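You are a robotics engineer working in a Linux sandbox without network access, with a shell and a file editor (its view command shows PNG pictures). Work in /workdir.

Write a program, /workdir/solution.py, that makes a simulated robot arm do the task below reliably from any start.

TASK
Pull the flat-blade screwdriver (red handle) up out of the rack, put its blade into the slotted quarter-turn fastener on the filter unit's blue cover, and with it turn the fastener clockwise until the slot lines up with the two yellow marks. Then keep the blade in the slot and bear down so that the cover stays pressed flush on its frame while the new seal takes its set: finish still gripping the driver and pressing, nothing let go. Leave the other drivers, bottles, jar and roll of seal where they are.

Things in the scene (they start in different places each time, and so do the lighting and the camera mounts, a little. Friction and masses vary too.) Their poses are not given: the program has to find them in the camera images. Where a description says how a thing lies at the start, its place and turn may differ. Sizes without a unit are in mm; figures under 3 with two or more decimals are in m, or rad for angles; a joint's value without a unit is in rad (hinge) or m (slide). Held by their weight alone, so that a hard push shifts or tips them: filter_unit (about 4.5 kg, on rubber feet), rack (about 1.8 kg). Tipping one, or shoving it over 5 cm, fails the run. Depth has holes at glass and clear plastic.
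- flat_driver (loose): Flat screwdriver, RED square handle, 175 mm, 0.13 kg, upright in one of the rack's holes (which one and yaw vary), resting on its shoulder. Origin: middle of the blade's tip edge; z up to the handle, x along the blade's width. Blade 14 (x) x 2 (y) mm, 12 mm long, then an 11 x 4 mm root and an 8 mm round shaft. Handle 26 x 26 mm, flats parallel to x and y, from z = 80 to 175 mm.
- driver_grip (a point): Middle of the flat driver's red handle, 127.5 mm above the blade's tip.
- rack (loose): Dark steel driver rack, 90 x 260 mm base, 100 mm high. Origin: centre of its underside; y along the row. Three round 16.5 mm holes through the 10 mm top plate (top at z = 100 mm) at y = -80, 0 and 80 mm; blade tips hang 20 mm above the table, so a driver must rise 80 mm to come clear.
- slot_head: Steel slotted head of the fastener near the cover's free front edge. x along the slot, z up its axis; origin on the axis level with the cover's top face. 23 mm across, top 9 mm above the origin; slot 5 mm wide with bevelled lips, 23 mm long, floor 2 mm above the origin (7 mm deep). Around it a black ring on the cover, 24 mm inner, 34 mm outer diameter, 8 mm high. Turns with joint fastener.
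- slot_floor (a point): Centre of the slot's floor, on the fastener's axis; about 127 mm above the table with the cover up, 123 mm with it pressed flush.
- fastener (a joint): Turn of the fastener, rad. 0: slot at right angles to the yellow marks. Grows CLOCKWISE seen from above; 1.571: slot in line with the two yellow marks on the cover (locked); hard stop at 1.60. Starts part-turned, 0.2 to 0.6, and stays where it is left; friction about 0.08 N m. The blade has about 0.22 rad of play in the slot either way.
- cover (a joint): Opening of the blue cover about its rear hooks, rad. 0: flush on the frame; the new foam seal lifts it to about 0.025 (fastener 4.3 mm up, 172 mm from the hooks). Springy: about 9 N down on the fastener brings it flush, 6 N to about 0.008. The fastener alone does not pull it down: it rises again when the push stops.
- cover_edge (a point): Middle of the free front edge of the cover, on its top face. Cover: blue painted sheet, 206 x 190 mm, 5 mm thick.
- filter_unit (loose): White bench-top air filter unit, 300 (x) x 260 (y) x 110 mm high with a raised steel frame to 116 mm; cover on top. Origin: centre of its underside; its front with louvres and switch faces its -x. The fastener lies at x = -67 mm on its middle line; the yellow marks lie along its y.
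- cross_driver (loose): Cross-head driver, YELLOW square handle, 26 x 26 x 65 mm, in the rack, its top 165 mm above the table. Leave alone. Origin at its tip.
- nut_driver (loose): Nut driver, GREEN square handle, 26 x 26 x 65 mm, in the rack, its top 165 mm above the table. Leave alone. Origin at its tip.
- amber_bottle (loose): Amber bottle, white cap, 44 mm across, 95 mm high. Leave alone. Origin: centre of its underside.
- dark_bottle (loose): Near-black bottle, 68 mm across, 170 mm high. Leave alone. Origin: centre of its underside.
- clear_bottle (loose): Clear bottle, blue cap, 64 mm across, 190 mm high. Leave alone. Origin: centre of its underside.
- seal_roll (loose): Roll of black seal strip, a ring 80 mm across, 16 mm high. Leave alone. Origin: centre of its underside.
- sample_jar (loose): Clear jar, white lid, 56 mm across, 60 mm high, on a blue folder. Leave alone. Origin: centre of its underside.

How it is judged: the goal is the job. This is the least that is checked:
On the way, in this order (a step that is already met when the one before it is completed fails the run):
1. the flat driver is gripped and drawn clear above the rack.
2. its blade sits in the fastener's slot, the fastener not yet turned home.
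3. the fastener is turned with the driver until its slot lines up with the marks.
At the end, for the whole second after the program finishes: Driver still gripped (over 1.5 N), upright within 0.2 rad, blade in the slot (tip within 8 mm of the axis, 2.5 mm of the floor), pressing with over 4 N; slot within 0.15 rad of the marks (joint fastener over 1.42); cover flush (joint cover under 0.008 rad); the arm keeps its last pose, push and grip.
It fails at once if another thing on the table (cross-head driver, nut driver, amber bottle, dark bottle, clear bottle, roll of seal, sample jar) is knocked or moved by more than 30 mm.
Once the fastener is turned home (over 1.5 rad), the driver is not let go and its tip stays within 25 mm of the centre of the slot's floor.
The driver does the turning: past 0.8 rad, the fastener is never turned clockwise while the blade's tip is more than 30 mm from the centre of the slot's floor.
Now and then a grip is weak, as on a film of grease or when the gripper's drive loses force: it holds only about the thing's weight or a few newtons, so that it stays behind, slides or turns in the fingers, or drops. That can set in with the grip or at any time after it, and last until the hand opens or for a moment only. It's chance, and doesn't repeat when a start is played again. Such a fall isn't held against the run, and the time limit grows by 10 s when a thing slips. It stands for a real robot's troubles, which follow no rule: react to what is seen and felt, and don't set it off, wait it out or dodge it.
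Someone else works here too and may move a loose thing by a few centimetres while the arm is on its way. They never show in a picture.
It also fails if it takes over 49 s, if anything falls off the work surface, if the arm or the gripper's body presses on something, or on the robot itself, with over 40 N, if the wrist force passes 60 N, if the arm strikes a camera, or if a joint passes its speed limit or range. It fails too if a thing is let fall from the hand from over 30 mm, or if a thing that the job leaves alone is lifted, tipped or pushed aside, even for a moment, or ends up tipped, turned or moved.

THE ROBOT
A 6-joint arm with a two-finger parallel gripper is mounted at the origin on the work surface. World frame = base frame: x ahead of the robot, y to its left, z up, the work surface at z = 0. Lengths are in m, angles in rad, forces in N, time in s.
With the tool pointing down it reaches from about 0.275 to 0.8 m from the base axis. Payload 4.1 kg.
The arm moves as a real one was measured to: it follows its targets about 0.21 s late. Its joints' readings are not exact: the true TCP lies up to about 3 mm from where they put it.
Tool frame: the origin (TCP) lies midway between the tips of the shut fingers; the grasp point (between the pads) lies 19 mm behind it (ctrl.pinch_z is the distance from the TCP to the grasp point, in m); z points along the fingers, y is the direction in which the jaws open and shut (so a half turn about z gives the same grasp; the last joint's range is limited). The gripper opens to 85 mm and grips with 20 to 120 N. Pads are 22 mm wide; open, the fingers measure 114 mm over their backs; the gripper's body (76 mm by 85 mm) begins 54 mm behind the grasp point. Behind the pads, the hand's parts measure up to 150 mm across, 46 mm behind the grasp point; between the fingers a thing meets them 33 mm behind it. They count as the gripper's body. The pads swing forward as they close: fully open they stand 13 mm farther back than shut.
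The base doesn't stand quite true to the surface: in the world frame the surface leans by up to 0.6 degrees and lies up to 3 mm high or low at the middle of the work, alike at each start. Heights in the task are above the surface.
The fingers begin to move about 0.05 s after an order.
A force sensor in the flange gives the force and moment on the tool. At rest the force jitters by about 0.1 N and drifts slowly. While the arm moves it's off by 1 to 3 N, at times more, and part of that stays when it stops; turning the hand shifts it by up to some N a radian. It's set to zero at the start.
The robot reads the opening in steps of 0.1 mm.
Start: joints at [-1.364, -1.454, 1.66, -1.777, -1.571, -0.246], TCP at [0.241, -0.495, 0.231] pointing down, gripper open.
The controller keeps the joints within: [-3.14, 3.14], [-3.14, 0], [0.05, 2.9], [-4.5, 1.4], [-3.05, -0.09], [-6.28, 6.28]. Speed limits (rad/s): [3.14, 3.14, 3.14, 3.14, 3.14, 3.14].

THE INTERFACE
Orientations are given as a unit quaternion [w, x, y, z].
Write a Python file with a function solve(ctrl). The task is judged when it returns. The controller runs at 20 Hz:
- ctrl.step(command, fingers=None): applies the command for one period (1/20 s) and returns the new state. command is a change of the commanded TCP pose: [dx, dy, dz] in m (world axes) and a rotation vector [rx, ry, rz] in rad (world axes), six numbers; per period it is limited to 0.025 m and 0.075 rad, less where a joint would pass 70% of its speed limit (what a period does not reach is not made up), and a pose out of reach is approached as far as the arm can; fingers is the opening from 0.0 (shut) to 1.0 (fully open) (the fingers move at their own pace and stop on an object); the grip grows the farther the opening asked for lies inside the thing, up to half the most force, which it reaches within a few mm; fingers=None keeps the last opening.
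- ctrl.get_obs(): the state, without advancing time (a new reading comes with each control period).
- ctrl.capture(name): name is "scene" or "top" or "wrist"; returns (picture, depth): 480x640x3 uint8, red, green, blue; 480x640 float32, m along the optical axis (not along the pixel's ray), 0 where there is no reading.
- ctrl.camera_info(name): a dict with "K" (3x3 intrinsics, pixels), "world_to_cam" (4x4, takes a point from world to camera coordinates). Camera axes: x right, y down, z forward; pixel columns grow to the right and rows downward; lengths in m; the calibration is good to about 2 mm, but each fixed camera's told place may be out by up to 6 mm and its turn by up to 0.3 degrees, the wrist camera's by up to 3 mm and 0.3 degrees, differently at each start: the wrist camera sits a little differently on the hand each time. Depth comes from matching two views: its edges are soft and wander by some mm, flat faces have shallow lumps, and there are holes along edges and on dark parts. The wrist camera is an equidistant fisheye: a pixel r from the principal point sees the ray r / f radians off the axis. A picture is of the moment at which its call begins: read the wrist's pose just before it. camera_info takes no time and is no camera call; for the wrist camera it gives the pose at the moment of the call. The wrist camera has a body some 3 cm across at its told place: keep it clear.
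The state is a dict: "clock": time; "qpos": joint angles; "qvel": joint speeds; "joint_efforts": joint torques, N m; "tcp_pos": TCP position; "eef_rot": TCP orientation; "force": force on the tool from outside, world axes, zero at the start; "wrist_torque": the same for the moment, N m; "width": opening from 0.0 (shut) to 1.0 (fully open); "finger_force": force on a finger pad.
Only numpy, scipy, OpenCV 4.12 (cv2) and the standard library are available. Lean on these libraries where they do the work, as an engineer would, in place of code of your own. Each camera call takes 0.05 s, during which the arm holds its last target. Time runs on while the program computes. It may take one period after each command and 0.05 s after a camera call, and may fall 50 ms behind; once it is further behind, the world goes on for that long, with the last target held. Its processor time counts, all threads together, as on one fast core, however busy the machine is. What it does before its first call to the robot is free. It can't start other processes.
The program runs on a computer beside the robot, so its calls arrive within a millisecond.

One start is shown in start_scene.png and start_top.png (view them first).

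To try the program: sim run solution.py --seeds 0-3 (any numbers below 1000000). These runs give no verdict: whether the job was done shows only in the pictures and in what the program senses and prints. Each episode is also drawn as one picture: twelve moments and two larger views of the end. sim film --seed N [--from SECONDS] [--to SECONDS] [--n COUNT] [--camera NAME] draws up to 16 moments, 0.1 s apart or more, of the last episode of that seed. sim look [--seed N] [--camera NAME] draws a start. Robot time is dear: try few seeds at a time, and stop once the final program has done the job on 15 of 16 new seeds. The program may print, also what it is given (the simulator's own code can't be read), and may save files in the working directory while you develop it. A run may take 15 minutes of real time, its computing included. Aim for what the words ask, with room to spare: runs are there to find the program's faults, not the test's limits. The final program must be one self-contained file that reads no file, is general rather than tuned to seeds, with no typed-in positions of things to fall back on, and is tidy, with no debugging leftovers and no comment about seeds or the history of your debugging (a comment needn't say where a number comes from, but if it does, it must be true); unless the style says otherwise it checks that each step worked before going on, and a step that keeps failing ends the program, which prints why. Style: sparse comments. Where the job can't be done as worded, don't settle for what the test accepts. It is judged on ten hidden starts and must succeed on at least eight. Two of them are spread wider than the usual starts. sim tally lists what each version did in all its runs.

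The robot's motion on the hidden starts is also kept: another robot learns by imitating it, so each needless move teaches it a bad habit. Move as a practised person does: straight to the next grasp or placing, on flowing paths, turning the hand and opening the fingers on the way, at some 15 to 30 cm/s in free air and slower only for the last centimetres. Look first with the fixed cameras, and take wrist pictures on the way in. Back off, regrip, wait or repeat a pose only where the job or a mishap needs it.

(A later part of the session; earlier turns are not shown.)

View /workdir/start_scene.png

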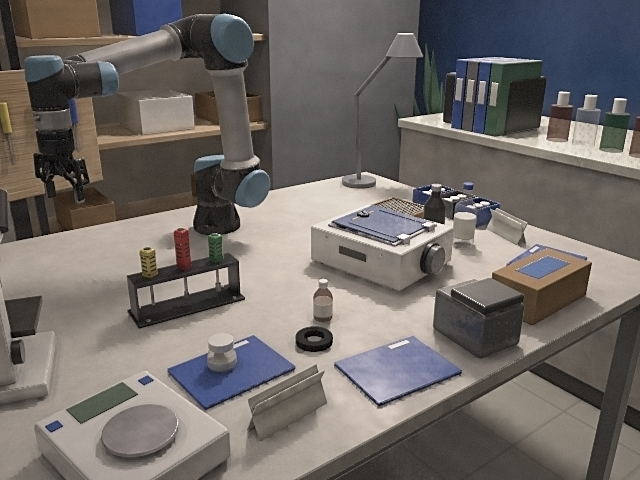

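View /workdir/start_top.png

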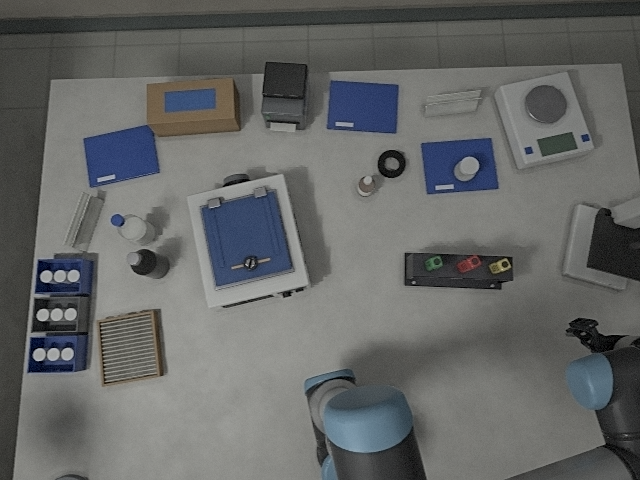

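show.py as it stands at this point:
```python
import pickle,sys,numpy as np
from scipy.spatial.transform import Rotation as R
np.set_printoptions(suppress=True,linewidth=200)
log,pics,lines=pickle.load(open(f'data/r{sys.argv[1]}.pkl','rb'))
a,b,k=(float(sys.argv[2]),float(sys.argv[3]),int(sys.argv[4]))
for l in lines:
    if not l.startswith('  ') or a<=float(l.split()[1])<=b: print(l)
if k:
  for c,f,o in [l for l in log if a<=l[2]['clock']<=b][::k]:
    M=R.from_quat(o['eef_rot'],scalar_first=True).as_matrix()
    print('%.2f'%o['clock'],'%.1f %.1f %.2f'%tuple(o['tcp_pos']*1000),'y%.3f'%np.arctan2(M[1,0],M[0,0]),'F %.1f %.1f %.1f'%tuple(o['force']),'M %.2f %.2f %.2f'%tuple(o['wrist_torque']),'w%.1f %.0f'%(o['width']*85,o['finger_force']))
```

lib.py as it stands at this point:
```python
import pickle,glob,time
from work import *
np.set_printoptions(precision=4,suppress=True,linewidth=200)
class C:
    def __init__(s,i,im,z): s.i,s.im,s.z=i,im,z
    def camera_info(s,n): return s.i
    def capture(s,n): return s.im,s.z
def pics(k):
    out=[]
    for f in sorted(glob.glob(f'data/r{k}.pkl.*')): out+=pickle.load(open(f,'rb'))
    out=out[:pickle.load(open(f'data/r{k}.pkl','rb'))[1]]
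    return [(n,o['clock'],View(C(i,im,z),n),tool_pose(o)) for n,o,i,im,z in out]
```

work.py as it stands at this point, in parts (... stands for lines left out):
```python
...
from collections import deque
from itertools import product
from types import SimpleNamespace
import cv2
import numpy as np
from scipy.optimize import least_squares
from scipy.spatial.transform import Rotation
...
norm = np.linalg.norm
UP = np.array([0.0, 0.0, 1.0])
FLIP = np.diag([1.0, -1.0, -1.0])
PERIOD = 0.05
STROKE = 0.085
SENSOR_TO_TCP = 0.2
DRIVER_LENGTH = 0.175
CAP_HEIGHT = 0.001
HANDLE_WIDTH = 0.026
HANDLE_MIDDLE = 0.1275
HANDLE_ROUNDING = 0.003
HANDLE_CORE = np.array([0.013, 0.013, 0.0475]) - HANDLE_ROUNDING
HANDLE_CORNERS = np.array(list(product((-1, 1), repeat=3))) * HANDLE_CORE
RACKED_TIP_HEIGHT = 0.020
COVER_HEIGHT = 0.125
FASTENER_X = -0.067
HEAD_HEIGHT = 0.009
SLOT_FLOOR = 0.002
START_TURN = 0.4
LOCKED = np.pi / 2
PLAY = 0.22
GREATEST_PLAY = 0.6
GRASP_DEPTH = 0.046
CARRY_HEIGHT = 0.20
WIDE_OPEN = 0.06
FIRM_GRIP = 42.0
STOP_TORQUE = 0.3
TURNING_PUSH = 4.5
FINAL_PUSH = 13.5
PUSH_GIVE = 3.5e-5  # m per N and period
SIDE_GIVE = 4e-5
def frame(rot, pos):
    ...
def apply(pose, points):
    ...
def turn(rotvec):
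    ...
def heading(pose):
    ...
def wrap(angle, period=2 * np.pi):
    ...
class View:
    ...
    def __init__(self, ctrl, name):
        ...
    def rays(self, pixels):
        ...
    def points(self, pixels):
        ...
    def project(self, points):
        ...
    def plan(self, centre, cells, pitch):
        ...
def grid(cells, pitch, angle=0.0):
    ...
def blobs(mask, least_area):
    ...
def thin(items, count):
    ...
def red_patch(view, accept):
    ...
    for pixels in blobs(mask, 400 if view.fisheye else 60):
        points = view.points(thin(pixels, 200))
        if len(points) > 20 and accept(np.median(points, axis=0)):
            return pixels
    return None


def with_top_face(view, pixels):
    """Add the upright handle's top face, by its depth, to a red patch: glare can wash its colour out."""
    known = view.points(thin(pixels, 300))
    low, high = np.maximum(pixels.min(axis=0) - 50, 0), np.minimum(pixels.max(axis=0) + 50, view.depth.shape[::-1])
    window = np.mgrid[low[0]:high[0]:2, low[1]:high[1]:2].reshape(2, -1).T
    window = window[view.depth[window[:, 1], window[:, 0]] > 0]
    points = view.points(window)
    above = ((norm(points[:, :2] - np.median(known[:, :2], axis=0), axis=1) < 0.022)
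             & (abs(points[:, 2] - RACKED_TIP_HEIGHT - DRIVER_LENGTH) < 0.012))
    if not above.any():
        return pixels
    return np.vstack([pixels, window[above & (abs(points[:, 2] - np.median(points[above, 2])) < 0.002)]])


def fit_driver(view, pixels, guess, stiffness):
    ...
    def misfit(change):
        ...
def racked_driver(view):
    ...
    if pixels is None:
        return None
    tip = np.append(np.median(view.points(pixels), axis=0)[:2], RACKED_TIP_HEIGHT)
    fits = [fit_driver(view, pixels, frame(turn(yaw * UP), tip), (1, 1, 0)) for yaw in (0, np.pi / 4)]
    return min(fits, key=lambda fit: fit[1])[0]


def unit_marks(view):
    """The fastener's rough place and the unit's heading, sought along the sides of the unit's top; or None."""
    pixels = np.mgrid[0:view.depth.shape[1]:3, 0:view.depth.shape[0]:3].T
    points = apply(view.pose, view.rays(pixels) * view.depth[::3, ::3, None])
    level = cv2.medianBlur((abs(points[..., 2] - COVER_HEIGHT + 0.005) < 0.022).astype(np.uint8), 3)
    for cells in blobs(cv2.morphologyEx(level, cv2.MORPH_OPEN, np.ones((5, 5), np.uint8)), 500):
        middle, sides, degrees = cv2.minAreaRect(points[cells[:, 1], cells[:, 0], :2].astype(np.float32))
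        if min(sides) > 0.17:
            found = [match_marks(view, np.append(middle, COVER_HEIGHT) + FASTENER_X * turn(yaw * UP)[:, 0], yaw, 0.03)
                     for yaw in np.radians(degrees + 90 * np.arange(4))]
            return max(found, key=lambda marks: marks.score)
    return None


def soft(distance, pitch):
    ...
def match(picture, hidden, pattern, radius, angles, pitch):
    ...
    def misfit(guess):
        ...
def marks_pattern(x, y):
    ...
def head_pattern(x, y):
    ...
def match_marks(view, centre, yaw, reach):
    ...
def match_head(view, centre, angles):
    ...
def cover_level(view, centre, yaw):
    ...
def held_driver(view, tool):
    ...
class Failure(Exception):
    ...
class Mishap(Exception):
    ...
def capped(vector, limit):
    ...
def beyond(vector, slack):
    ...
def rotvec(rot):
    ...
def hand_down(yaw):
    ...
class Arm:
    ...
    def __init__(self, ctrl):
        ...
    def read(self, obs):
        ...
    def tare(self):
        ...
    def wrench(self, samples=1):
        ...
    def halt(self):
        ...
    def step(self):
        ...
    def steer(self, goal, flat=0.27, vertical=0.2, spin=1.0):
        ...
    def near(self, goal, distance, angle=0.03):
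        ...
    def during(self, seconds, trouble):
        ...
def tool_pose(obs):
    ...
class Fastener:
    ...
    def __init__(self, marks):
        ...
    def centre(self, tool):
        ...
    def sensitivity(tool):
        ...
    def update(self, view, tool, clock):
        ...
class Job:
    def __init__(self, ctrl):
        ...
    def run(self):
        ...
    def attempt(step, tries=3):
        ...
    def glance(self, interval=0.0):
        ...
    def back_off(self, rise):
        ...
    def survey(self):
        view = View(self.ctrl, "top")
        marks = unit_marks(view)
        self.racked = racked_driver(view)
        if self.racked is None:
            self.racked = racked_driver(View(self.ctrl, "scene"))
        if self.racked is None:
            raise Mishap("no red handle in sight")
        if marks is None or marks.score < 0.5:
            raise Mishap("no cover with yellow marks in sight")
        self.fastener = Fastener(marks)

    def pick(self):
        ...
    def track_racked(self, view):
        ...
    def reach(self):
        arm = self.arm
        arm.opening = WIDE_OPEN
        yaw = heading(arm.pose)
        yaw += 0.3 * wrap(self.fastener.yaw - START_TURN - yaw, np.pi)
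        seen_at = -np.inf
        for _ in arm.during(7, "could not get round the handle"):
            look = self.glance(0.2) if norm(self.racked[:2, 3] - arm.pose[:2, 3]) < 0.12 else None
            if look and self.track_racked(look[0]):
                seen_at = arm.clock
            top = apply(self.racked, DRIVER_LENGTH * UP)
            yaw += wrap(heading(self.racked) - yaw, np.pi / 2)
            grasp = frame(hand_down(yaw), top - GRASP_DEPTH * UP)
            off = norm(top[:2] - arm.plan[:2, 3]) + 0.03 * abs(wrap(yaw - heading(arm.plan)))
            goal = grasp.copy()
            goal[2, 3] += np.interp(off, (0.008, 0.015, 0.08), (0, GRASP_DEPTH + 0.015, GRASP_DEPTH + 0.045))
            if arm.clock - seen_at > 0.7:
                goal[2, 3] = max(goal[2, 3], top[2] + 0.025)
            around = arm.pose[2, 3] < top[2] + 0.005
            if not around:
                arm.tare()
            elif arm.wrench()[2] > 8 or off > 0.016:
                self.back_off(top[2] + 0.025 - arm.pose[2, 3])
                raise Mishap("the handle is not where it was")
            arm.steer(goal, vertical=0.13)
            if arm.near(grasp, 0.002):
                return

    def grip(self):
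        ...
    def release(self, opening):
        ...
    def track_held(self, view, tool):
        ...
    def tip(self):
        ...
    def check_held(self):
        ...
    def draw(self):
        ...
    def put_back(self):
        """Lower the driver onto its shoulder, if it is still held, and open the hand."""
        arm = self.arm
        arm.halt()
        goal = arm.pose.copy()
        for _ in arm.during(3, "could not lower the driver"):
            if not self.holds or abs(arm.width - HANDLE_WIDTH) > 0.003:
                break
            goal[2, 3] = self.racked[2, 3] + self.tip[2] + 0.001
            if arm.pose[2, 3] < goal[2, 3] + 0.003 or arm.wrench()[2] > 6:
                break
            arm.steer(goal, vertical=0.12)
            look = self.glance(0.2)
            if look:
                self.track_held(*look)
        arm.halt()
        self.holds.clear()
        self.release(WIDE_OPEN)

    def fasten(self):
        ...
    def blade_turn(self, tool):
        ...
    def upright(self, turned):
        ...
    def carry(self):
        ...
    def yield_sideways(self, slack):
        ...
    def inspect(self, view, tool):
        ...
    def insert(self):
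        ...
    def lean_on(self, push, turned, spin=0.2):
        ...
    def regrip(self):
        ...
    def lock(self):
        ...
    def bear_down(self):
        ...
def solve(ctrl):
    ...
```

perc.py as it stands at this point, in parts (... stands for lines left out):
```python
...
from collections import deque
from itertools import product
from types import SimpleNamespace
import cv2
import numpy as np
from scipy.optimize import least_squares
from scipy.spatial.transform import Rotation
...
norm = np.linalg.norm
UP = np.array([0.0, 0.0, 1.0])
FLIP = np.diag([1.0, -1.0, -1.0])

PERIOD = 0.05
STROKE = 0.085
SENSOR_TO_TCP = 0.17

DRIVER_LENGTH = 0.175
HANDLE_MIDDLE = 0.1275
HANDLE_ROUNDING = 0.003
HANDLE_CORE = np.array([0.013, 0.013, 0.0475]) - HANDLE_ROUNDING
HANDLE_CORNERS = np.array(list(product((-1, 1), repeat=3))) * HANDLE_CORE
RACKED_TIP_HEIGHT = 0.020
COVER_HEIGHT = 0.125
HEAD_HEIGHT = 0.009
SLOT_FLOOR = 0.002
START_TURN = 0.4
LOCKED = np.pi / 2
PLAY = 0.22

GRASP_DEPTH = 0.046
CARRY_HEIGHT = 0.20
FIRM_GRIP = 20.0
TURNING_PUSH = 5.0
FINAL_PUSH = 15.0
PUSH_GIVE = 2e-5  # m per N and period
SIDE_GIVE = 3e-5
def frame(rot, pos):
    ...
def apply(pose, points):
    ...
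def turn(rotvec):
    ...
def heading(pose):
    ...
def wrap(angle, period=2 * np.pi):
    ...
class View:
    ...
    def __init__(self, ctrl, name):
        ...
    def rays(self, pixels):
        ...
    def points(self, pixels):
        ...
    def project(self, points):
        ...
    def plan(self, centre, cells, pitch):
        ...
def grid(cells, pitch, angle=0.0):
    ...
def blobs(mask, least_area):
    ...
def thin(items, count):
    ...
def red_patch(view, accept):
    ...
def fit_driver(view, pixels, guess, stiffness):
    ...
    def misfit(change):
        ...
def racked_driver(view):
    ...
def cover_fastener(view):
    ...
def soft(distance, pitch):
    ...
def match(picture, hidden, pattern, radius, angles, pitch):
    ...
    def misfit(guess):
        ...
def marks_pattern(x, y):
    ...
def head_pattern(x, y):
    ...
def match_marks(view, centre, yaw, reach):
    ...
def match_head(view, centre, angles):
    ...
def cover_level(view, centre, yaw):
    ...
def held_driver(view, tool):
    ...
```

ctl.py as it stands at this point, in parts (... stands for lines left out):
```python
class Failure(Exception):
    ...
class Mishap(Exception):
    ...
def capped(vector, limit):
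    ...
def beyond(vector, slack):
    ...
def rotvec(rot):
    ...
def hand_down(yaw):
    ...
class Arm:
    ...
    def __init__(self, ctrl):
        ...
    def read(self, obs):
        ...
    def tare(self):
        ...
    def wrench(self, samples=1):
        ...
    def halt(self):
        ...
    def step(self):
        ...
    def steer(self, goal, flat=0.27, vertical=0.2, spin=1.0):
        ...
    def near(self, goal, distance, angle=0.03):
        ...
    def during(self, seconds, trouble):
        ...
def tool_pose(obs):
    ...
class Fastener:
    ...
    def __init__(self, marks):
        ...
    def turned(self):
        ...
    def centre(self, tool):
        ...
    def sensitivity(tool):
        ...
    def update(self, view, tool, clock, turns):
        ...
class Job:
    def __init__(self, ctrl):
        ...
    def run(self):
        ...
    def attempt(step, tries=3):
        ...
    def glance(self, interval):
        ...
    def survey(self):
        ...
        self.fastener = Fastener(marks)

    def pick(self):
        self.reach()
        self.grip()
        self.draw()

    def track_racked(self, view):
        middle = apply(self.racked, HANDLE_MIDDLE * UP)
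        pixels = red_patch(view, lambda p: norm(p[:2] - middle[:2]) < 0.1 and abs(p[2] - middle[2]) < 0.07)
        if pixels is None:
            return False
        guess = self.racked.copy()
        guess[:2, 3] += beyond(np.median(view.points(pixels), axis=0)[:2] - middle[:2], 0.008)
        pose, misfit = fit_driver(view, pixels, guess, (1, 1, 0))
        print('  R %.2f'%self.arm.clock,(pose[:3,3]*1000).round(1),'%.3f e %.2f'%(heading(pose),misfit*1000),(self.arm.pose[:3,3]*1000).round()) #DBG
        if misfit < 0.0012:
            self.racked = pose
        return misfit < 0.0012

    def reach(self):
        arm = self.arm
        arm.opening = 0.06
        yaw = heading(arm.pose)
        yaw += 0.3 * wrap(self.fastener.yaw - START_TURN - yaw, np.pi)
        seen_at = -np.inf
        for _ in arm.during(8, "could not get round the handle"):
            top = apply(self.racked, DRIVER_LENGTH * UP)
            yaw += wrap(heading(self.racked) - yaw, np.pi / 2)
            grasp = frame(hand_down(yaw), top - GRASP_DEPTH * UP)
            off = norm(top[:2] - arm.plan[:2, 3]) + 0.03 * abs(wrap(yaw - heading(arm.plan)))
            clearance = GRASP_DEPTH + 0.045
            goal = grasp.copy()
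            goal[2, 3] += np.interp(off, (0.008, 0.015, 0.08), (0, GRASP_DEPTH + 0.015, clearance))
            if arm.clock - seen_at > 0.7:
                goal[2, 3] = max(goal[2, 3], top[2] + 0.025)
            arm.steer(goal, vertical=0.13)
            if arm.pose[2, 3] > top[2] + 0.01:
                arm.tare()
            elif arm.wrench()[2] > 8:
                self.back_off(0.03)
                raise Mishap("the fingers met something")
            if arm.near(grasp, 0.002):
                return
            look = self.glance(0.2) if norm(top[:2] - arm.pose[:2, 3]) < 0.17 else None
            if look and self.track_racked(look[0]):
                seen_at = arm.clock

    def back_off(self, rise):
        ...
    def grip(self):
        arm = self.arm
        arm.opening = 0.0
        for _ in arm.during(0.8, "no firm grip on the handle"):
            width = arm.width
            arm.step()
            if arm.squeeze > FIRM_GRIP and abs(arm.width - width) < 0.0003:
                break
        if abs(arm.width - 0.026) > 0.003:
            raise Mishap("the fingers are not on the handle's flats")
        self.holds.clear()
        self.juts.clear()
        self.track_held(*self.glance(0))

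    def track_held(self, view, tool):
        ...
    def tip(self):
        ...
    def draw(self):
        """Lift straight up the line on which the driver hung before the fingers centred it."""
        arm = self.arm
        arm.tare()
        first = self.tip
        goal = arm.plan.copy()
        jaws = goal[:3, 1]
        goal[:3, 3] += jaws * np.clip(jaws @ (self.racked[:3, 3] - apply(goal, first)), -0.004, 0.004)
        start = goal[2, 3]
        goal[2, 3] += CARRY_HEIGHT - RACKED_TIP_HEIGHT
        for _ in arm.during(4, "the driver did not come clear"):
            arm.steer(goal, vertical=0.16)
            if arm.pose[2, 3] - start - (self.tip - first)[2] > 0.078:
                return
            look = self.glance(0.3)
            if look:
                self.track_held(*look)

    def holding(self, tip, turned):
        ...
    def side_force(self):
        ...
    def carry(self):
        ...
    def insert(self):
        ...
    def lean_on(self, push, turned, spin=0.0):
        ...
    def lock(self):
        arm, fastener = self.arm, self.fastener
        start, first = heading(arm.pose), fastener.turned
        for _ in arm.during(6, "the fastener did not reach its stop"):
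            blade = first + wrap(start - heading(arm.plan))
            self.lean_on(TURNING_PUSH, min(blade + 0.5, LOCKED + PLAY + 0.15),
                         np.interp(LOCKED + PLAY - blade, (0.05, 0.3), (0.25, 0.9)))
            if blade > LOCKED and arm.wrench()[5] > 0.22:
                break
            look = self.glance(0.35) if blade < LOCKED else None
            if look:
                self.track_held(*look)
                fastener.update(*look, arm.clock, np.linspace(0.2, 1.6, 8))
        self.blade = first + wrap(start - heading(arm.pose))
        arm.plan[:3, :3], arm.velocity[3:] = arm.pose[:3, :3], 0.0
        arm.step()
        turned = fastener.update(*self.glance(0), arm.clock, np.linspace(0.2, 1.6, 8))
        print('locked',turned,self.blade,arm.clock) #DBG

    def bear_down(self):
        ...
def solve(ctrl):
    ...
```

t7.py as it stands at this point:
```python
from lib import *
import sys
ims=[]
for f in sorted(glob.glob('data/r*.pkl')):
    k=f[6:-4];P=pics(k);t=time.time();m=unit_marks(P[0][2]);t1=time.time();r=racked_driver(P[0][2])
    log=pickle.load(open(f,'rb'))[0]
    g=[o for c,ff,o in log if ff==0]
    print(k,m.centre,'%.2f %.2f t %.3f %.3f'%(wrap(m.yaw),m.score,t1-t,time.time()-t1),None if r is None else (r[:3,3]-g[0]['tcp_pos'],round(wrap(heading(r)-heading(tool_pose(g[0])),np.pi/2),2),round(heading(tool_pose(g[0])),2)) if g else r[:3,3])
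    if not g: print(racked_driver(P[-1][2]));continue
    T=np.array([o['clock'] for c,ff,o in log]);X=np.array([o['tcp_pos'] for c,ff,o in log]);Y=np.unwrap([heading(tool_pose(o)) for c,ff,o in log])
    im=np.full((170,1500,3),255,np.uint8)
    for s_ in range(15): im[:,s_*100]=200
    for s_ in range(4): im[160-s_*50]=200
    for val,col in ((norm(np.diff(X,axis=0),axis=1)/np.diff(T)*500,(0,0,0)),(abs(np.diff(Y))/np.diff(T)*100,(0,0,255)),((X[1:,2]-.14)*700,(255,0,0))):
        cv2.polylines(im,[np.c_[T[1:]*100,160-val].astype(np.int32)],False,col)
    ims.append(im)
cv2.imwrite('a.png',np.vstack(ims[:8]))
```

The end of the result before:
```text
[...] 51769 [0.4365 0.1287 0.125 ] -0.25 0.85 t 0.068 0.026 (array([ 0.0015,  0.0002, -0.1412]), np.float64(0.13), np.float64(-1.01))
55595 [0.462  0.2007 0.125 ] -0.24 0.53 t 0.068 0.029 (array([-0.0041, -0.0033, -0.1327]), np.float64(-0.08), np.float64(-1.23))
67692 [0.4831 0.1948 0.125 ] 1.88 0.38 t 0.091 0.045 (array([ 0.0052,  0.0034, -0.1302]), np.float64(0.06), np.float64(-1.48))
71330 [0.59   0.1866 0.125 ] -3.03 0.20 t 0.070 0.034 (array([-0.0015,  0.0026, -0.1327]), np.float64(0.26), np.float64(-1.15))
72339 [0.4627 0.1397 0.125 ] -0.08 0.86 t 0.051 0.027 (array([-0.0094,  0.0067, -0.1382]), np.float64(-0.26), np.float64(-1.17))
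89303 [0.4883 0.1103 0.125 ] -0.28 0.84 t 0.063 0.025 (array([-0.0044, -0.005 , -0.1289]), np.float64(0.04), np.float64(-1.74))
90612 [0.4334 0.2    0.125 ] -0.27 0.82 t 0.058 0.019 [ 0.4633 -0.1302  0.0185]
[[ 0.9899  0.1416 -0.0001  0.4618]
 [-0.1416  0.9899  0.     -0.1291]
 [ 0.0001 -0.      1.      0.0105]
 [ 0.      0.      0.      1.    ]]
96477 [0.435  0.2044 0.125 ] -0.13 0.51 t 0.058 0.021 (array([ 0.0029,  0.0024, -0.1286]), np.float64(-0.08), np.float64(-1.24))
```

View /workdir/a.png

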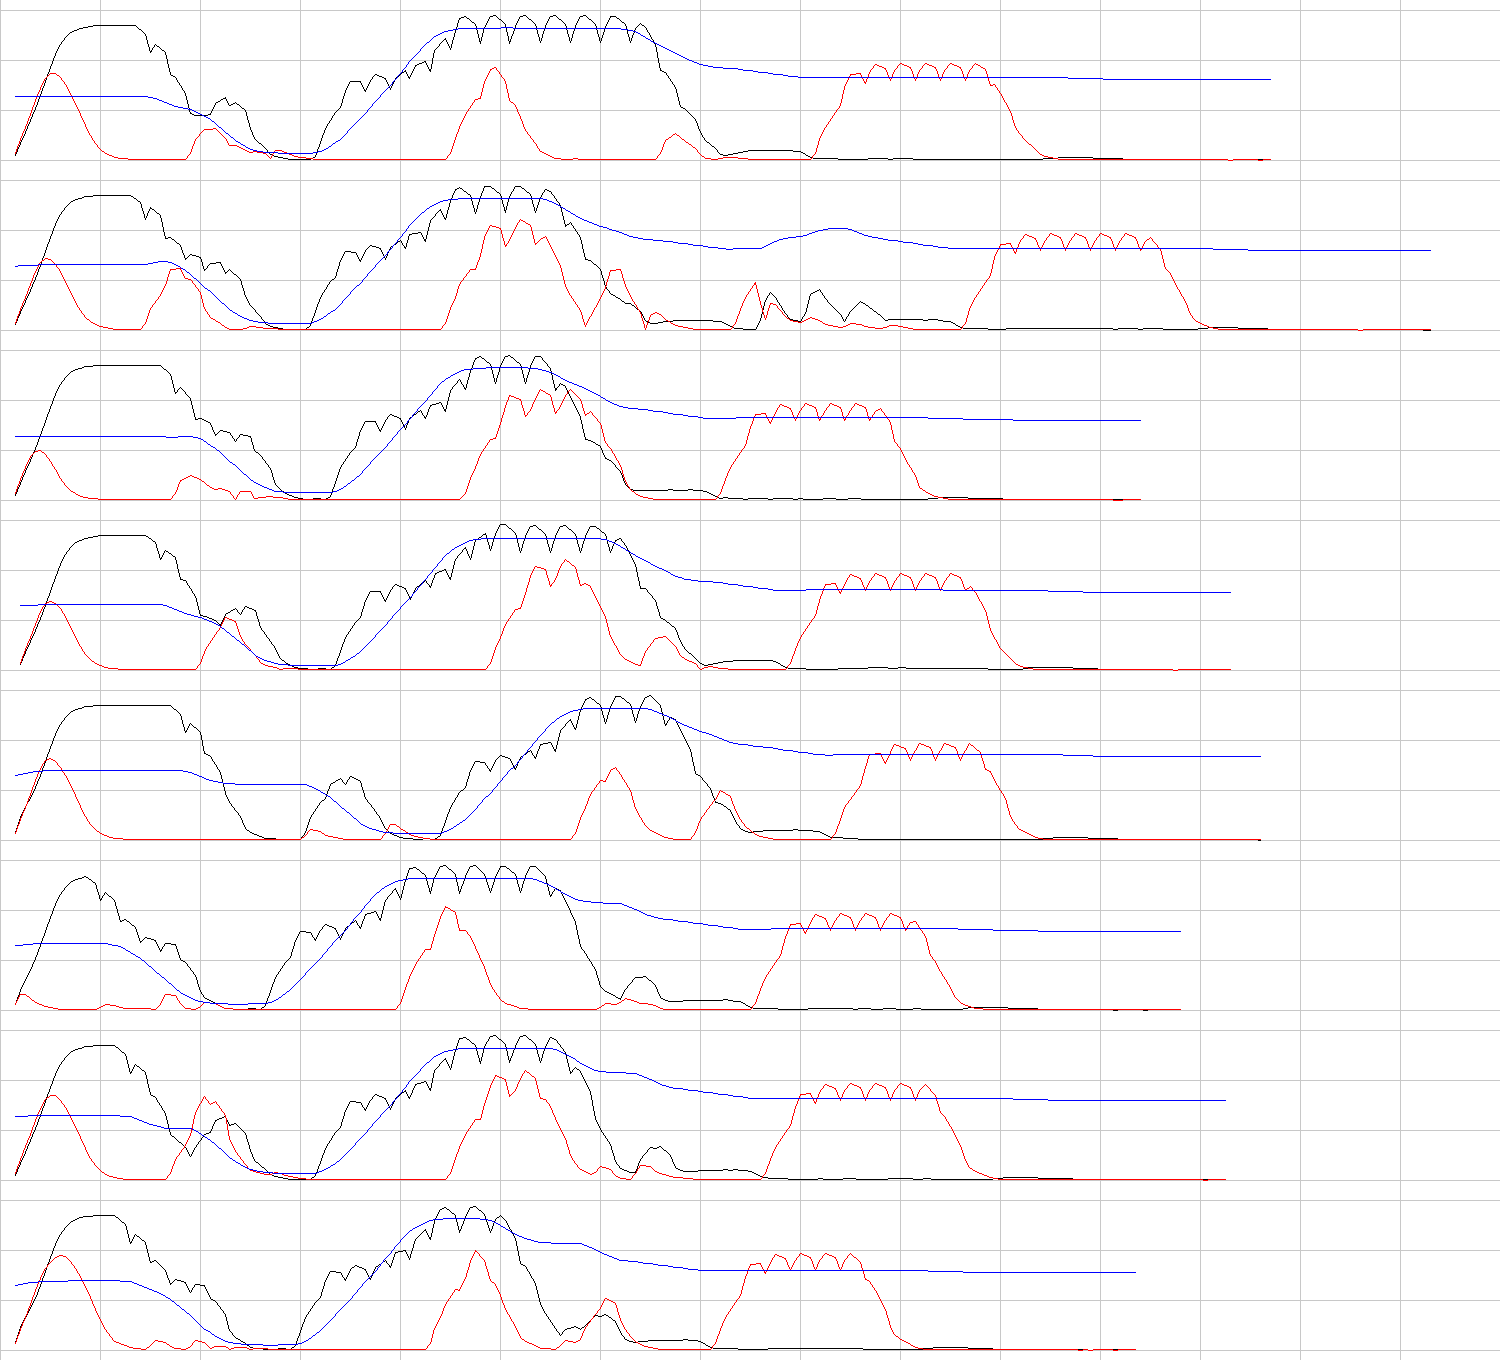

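```bash
cd /workdir; python3 show.py 67692 0 4.3 0;python3 show.py 40761 5 9 0 | grep -v ' H '; cat > t8.py <<'E'
from lib import *
ims=[]
for k in (14135,67692,71330):
    view=pics(k)[0][2]
    pixels = np.mgrid[0:view.depth.shape[1]:3, 0:view.depth.shape[0]:3].T
    points = apply(view.pose, view.rays(pixels) * view.depth[::3, ::3, None])
    level = cv2.medianBlur((abs(points[..., 2] - COVER_HEIGHT + 0.005) < 0.022).astype(np.uint8), 3)
    im=view.rgb[...,::-1].copy();im[...,1]+=60*cv2.resize(level,None,fx=3,fy=3,interpolation=0)[:480,:640]*(im[...,1]<190);ims.append(im)
r=[]
for n,t,v,T in [p for p in pics(67692) if 2.1<p[1]<2.8][:3]:
    px=red_patch(v,lambda p:True);im=v.rgb[...,::-1].copy();cv2.polylines(im,[cv2.convexHull(px.astype(np.int32))],True,(0,255,0));r.append(cv2.resize(im[160:340,180:420],(640,480)))
cv2.imwrite('a.png',np.vstack([np.hstack(ims),np.hstack(r)]))
E
python3 t8.py
```

View /workdir/a.png

```text
  R 1.70 [ 509.1 -121.3   20.3] 0.126 e 3.16 [ 448. -209.  239.]
  R 1.90 [ 509.2 -120.5   20.2] 0.086 e 1.94 [ 476. -170.  236.]
  R 2.10 [ 508.7 -120.    20.1] 0.122 e 1.55 [ 497. -140.  225.]
  R 2.30 [ 508.6 -119.8   20.4] 0.107 e 1.42 [ 509. -123.  220.]
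  R 2.50 [ 507.8 -119.9   20.4] 0.091 e 1.45 [ 513. -117.  219.]
  R 2.70 [ 507.9 -119.8   20.4] 0.088 e 1.42 [ 513. -117.  219.]
  R 2.90 [ 507.9 -119.8   20.3] 0.067 e 1.26 [ 513. -116.  219.]
  R 3.10 [ 507.8 -119.9   20.1] 0.062 e 1.37 [ 512. -118.  217.]
  R 3.30 [ 508.1 -119.8   20.1] 0.098 e 1.42 [ 509. -120.  200.]
  R 3.50 [ 507.7 -119.7   20. ] 0.068 e 1.21 [ 508. -120.  176.]
  R 3.70 [ 508.  -119.5   20.1] 0.104 e 1.25 [ 508. -120.  156.]
  H 4.25 0.9 0.2 128.5 lean 0.006 jut None sq 59
end turned 1.5816189169376802 blade 1.91 sunk 5.3 push 13.0 tip [ -0.8   0.6 134.3] gap [ 0.2 -0.4 -0.4] jut [-3.  -2.5 -2.3] e [-0.4  0.3] Mz -0.01
  F 5.70 [486.9 227.4 127.8] [8.5 7.8] [-0.1 -0. ] yaw 6.154 sc 0.94 turn 0.117 sc 0.86 [-1.3 -1.6  0. ]
  F 5.90 [486.8 228.5 128. ] [-0.1  1.1] [0.  0.2] yaw 6.167 sc 0.99 turn 0.200 sc 0.00 [0. 0. 0.]
  F 6.10 [485.6 227.6 127.9] [-1.3 -0.5] [-1.3  1.7] yaw 6.180 sc 0.98 turn 0.204 sc 0.93 [-0.4 -1.4  0. ]
  F 6.30 [485.4 227.7 128. ] [-0.4  0.1] [-2.1  1.8] yaw 6.169 sc 0.98 turn 0.198 sc 0.94 [-0.5 -1.2  0. ]
  G 7.20 [ 0.   0.  -1.9] blade 0.198 None
  F 7.45 [490.  248.4 127.2] [ 4.3 20.6] [-2.1  1.8] yaw 6.173 sc 0.99 turn 0.400 sc 0.00 [0. 0. 0.]
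  G 7.45 [ -4.4 -20.6  -1.5] blade 0.232 None
fasten: the blade is not in the slot
  F 7.90 [490.2 248.1 128.1] [ 0.2 -0.3] [-2.1  1.7] yaw 6.167 sc 0.99 turn 0.200 sc 0.00 [0. 0. 0.]
  F 8.10 [490.  248.1 128. ] [-0.  -0.1] [-2.1  1.8] yaw 6.169 sc 0.98 turn 1.200 sc 0.00 [0. 0. 0.]
  F 8.30 [489.3 247.4 128.1] [-0.7 -0.7] [-2.3  2. ] yaw 6.176 sc 0.98 turn 0.192 sc 0.92 [-0.4 -1.2  0. ]
  F 8.50 [489.4 247.4 128.1] [-0.2 -0.3] [-2.3  2.1] yaw 6.169 sc 0.98 turn 0.177 sc 0.91 [-0.6 -1.1  0. ]
  F 8.70 [489.2 247.3 128. ] [-0.2 -0.2] [-2.3  2.1] yaw 6.170 sc 0.98 turn 0.161 sc 0.92 [-0.7 -1.4  0. ]
end turned 1.5966019035742933 blade 1.91 sunk 5.3 push 13.1 tip [ -0.6  -0.4 128.4] gap [ 0.3 -0.1  0.1] jut [-2.7 -2.4 -2. ] e [-2.9 -0.9] Mz 0.23
```

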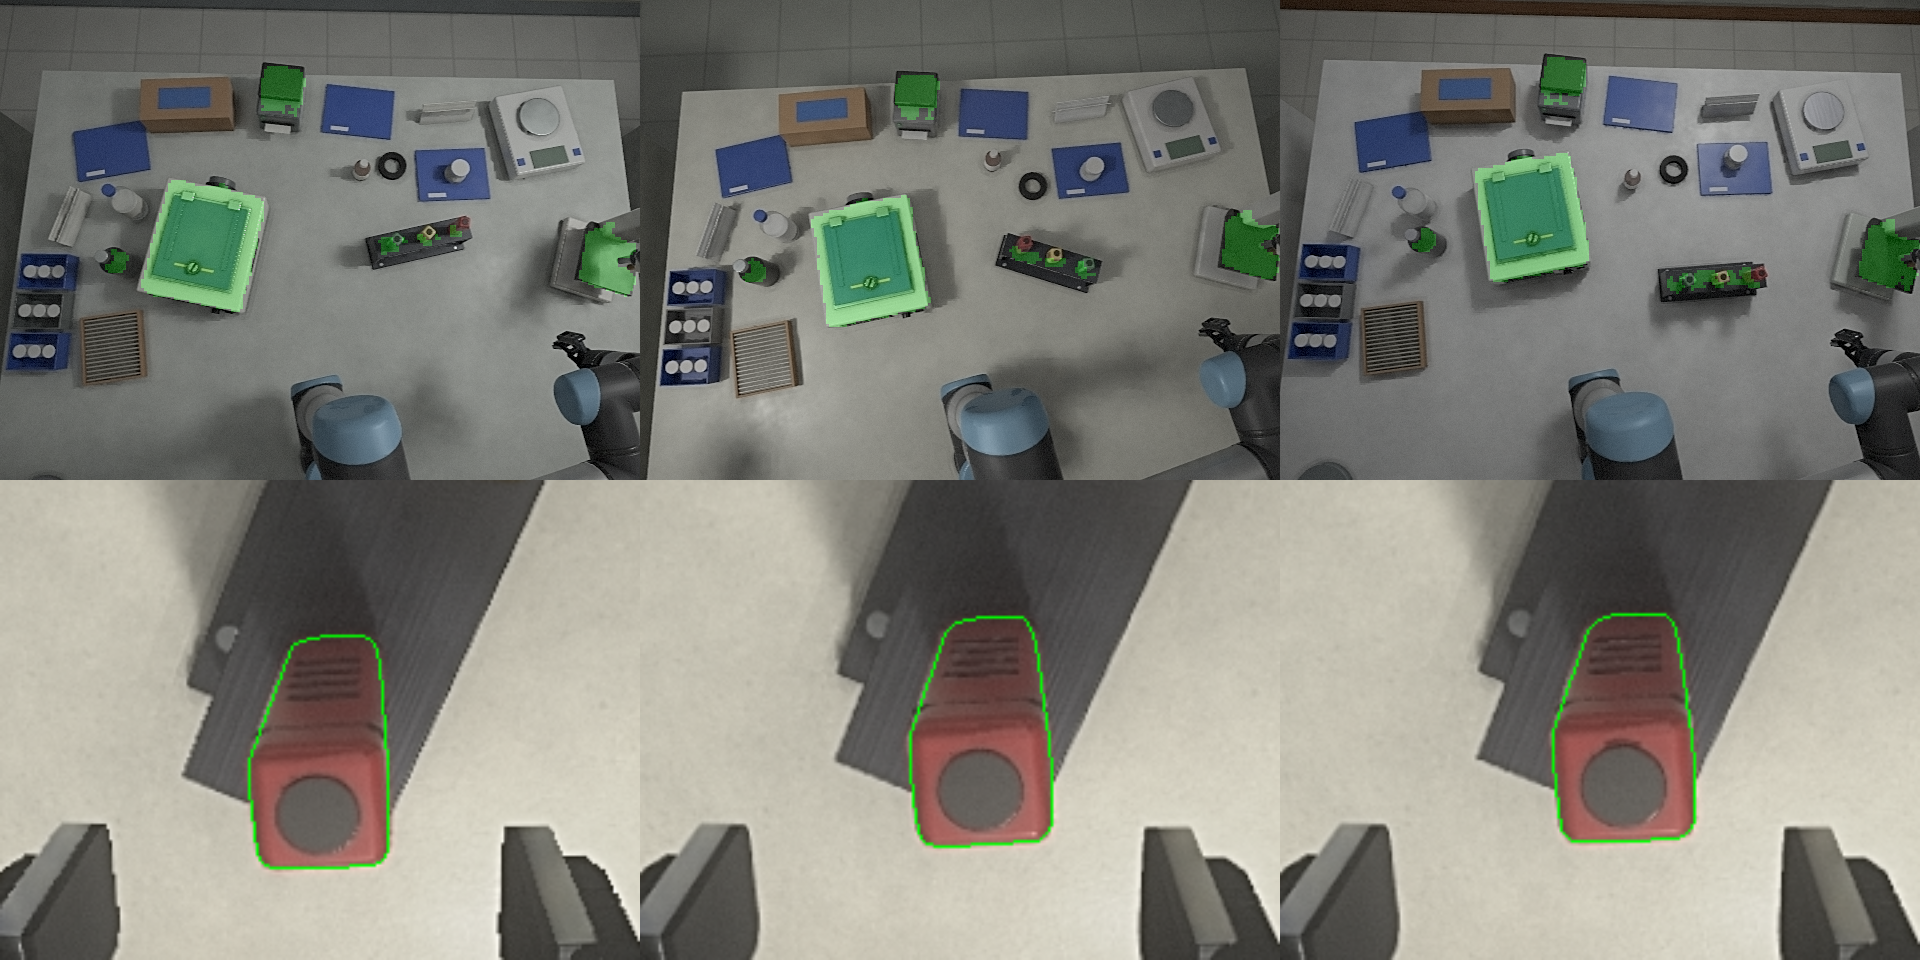

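```bash
cd /workdir; python3 - <<'E'
exec(open('ed.py').read())
rep('''    level = cv2.medianBlur((abs(points[..., 2] - COVER_HEIGHT + 0.005) < 0.022).astype(np.uint8), 3)
    for cells in blobs(cv2.morphologyEx(level, cv2.MORPH_OPEN, np.ones((5, 5), np.uint8)), 500):
        middle, sides, degrees = cv2.minAreaRect(points[cells[:, 1], cells[:, 0], :2].astype(np.float32))
''','''    level = abs(points[..., 2] - COVER_HEIGHT + 0.005) < 0.022
    broad = cv2.morphologyEx(cv2.medianBlur(level.astype(np.uint8), 5), cv2.MORPH_OPEN,
                             cv2.getStructuringElement(cv2.MORPH_ELLIPSE, (13, 13)))
    for cells in blobs(broad, 500):
        cols, rows = cells[level[cells[:, 1], cells[:, 0]]].T
        middle, sides, degrees = cv2.minAreaRect(points[rows, cols, :2].astype(np.float32))
''')
a=s.index('def with_top_face');b=s.index('def unit_marks')
s=s[:a]+'''def handle_from_afar(view):
    """The top and yaw of the upright red handle, by fitting its box to its outline; or None."""
    pixels = red_patch(view, lambda p: 0.11 < p[2] < 0.22 and p[0] > 0 and 0.2 < norm(p[:2]) < 0.85)
    if pixels is None:
        return None
    points = view.points(pixels)
    outline = view.rays(cv2.convexHull(pixels.astype(np.int32))[:, 0])
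    angles = np.linspace(0, 2 * np.pi, 32, endpoint=False)
    sides = np.c_[np.cos(angles), np.sin(angles)]
    normals = np.c_[sides, -(outline[:, :2] @ sides.T).max(axis=0)]
    normals = normals / norm(normals, axis=1, keepdims=True) @ view.pose[:3, :3].T

    def misfit(guess):
        rot, middle = turn(guess[3] * UP), guess[:3] - HANDLE_LENGTH / 2 * UP
        edge = ((HANDLE_CORNERS @ rot.T + middle - view.pose[:3, 3]) @ normals.T).max(axis=0)
        face = (abs((points - middle) @ rot) - HANDLE_CORE).max(axis=1)
        return np.r_[edge + HANDLE_ROUNDING, 0.1 * (face - HANDLE_ROUNDING)]

    start = np.append(np.median(points, axis=0)[:2], RACKED_TOP)
    best = min((least_squares(misfit, np.append(start, yaw), loss="soft_l1", f_scale=0.0005,
                              x_scale=(0.01, 0.01, 0.01, 0.2), ftol=1e-3, gtol=1e-12, max_nfev=20)
                for yaw in (0, np.pi / 4)), key=lambda fit: fit.cost)
    return SimpleNamespace(top=np.append(best.x[:2], RACKED_TOP), yaw=best.x[3])


def handle_from_above(view, expected):
    """The top and yaw of the upright red handle, from the depth of its top face; None unless that is seen whole."""
    pixels = red_patch(view, lambda p: norm(p[:2] - expected[:2]) < 0.1 and -0.1 < p[2] - expected[2] < 0.02)
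    if pixels is None:
        return None
    axis = np.median(view.points(thin(pixels, 200)), axis=0)[:2]
    low, high = np.maximum(pixels.min(axis=0) - 40, 0), np.minimum(pixels.max(axis=0) + 40, view.depth.shape[::-1])
    points = view.points(np.mgrid[low[0]:high[0], low[1]:high[1]].reshape(2, -1).T)
    points = points[(norm(points[:, :2] - axis, axis=1) < 0.032) & (abs(points[:, 2] - RACKED_TOP) < 0.015)]
    if len(points) < 200:
        return None
    middle = np.median(points, axis=0)
    face = points[(norm(points - middle, axis=1) < 0.021) & (abs(points[:, 2] - middle[2]) < 0.004)]
    if len(face) < 200:
        return None
    centre, sides, degrees = cv2.minAreaRect(face[:, :2].astype(np.float32))
    print('  S 0',np.round(sides,4)*1000) #DBG
    if not 0.0225 < min(sides) <= max(sides) < 0.029:
        return None
    return SimpleNamespace(top=np.append(centre, np.median(face[:, 2])), yaw=np.radians(degrees))


'''+s[b:]
rep("RACKED_TIP_HEIGHT = 0.020\n","RACKED_TOP = 0.195\n")
rep("HANDLE_MIDDLE = 0.1275\n","HANDLE_LENGTH = 0.095\n")
rep("np.array([0.013, 0.013, 0.0475]) -","np.array([HANDLE_WIDTH, HANDLE_WIDTH, HANDLE_LENGTH]) / 2 -")
rep("self.racked = racked_driver(","self.racked = handle_from_afar(",2)
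a=s.index('    def track_racked');b=s.index('    def reach')
s=s[:a]+'''    def track_racked(self, view):
        seen, known = handle_from_above(view, self.racked.top), self.racked
        print('  R %.2f'%self.arm.clock,seen,(self.arm.pose[:3,3]*1000).round()) #DBG
        if seen is None:
            return False
        twist = wrap(seen.yaw - known.yaw, np.pi / 2)
        weight = 0.4 if norm(seen.top - known.top) < 0.002 and abs(twist) < 0.1 else 1.0
        known.top += weight * (seen.top - known.top)
        known.yaw += weight * twist
        return True

'''+s[b:]
rep("norm(self.racked[:2, 3] - arm.pose[:2, 3]) < 0.12","norm(self.racked.top[:2] - arm.pose[:2, 3]) < 0.14")
rep("top = apply(self.racked, DRIVER_LENGTH * UP)","top = self.racked.top")
rep("heading(self.racked) - yaw","self.racked.yaw - yaw")
rep("self.racked[:3, 3] - apply","self.racked.top - apply")
rep("goal[2, 3] += CARRY_HEIGHT - RACKED_TIP_HEIGHT","goal[2, 3] = CARRY_HEIGHT + first[2]")
rep("self.racked[2, 3] + self.tip[2]","self.racked.top[2] - DRIVER_LENGTH + self.tip[2]")
rep('''        arm.step()
        self.inspect(*self.glance())
''','''        arm.step()
        self.inspect(*self.glance())
        if self.fastener.seen_at < arm.clock:
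            raise Mishap("the fastener is not under the blade")
''')
rep("yaw += 0.3 * wrap","yaw += 0.6 * wrap")
save()
E
cat > t7.py <<'E'
from lib import *
import work
L=[];work.print=lambda *a:L.append(a[1])
for f in sorted(glob.glob('data/r*.pkl')):
    k=f[6:-4];P=pics(k);t=time.time();m=unit_marks(P[0][2]);t1=time.time();r=handle_from_afar(P[0][2])
    log=pickle.load(open(f,'rb'))[0]
    g=[o for c,ff,o in log if ff==0]
    print(k,m.centre,'%.2f %.2f t %.3f %.3f'%(wrap(m.yaw),m.score,t1-t,time.time()-t1))
    if not g: print(r,handle_from_afar(P[-1][2]));continue
    G=tool_pose(g[0]);f=lambda r:'%.1f %.1f %.1f %.2f'%(*apply(np.linalg.inv(G),r.top)*1000,wrap(r.yaw-heading(G),np.pi/2))
    print('  ',f(r),end=' || ')
    for n,tt,v,T in P[1:]:
        if tt>g[0]['clock']: print('held',held_driver(v,T).tip*1000,'t%.3f'%dt);break
        t=time.time();L.clear();h=handle_from_above(v,r.top);dt=time.time()-t;print(h and f(h),*L,end=' | ')
E
OMP_NUM_THREADS=1 python3 t7.py
```

```text
14135 [0.4557 0.3409 0.125 ] -0.20 0.83 t 0.074 0.020
   -2.8 2.0 -44.5 0.28 || None | None | 1.3 -1.0 -45.5 -0.03 [26.7 27.9] | 0.8 -0.1 -45.4 0.03 [26.1 24.5] | 0.9 -0.0 -45.3 0.00 [25.6 25.2] | 0.6 0.2 -45.3 0.00 [27.4 25.2] | 0.3 0.1 -45.2 0.02 [27.6 25.3] | held [  0.0646  -0.1226 128.5295] t0.012
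40761 [0.4784 0.2192 0.125 ] -0.09 0.87 t 0.056 0.022
   6.6 7.6 -44.9 -0.27 || 2.5 0.9 -44.8 -0.00 [26.3 26.1] | 1.8 1.6 -45.0 0.08 [26.8 25.6] | 0.8 0.8 -45.3 -0.01 [26.1 26.5] | 0.8 0.4 -45.2 0.05 [25.2 26.1] | 0.6 0.2 -45.3 0.01 [25.  26.6] | 0.5 -0.2 -45.3 -0.02 [24.9 26.4] | 0.0 -0.2 -45.4 0.01 [25.3 27.8] | held [ -0.0308  -0.0504 128.3783] t0.012
51769 [0.4365 0.1287 0.125 ] -0.25 0.85 t 0.083 0.024
   0.7 -0.9 -44.0 -0.06 || 2.7 1.1 -45.3 0.09 [26.3 26.3] | None [26.6 29.3] | 1.6 0.5 -45.5 0.02 [26.1 26.1] | 0.9 0.2 -45.3 -0.01 [25.1 26.3] | 0.3 0.2 -45.4 -0.00 [25.1 26.6] | 0.4 0.2 -45.3 -0.01 [25.3 27.1] | held [ -0.4587   0.0733 128.5705] t0.010
55595 [0.4769 0.2649 0.125 ] -0.21 0.87 t 0.058 0.025
   1.9 4.9 -48.3 -0.19 || None [32.6 11.1] | None [32.8  6.7] | 1.8 1.3 -45.7 0.06 [25.5 25.4] | 1.5 -0.0 -45.6 0.02 [25.9 26.3] | 0.8 0.0 -45.6 -0.03 [25.6 26.2] | 0.2 0.3 -45.6 0.02 [24.6 26.8] | 0.1 0.5 -45.5 0.01 [25.1 27.7] | held [  0.5128  -2.184  128.4627] t0.013
67692 [0.4394 0.2629 0.125 ] 0.16 0.85 t 0.060 0.026
   -2.6 -5.3 -45.2 0.07 || None [35.6 17.3] | None [30.6 25. ] | 1.2 0.1 -45.7 0.01 [26.1 25.4] | 0.7 -0.1 -46.0 0.01 [24.2 26.5] | 0.5 -0.1 -45.9 -0.01 [25.  26.2] | 1.1 -0.2 -45.9 -0.05 [25.5 25.3] | 0.5 -0.0 -45.9 -0.00 [25.5 25.7] | 0.6 0.0 -45.8 -0.02 [24.7 26.1] | 0.9 -0.0 -45.8 -0.02 [25.  26.1] | 0.2 -0.1 -45.7 -0.00 [25.  26.4] | 0.1 0.1 -45.6 0.01 [25.3 27. ] | held [  0.9072   0.1734 128.4972] t0.012
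71330 [0.5079 0.1984 0.125 ] 0.22 0.85 t 0.071 0.059
   -2.7 0.5 -46.2 0.24 || 2.5 1.2 -46.1 0.11 [26.2 26.4] | None [32.6 24.6] | 1.6 0.4 -46.2 0.00 [25.5 25.8] | 1.2 0.2 -46.0 0.02 [25.2 26.1] | 0.3 0.3 -45.9 -0.02 [25.2 26.5] | 0.1 0.2 -45.9 -0.01 [24.9 27. ] | 0.1 0.1 -46.0 -0.00 [25.2 27.2] | held [  0.585   -0.1433 128.4652] t0.013
72339 [0.4627 0.1393 0.125 ] -0.08 0.86 t 0.049 0.017
   -9.6 5.8 -44.8 -0.27 || None | None | 1.9 1.2 -45.7 -0.02 [25.6 25.8] | 1.0 1.6 -45.6 0.07 [25.8 26. ] | 1.1 0.9 -45.7 -0.00 [26.  26.4] | 0.6 0.4 -45.6 0.01 [25.3 26.2] | 0.1 0.1 -45.6 0.00 [25.3 27.1] | -0.0 0.1 -45.5 0.04 [25.6 27.5] | held [  0.3442  -0.5207 128.2878] t0.011
89303 [0.4885 0.1104 0.125 ] -0.28 0.85 t 0.058 0.043
   6.0 4.6 -47.5 -0.34 || None [ 7.4 26. ] | 0.9 -0.5 -45.7 -0.00 [27.7 24.4] | 0.9 -0.1 -45.7 -0.03 [27.3 25.8] | 0.7 0.7 -45.9 0.03 [26.3 25.3] | 0.6 0.0 -45.9 0.01 [26.5 24.7] | 0.5 0.0 -45.8 0.00 [26.7 25.3] | 0.4 0.1 -46.0 0.01 [27.7 25.1] | held [  0.0866  -0.2765 128.3828] t0.021
90612 [0.4335 0.2001 0.125 ] -0.27 0.83 t 0.061 0.019
namespace(top=array([ 0.4638, -0.1303,  0.195 ]), yaw=np.float64(0.38433150975602376)) namespace(top=array([ 0.4604, -0.1296,  0.195 ]), yaw=np.float64(0.19236612856420202))
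96477 [0.4439 0.2694 0.125 ] -0.14 0.84 t 0.049 0.020
   -1.2 -4.0 -45.4 -0.20 || 3.6 1.2 -45.5 0.03 [26.  25.8] | 2.6 0.9 -45.9 -0.03 [24.6 25.4] | 2.1 0.4 -46.0 0.00 [24.8 25.6] | 1.1 0.2 -45.9 0.04 [24.6 26.1] | 0.4 0.2 -45.7 -0.01 [24.5 27.8] | 0.2 -0.0 -45.8 -0.02 [25.1 27.1] | 0.1 -0.2 -45.7 -0.04 [25.1 28. ] | held [  0.6654   0.7954 128.4547] t0.011
```

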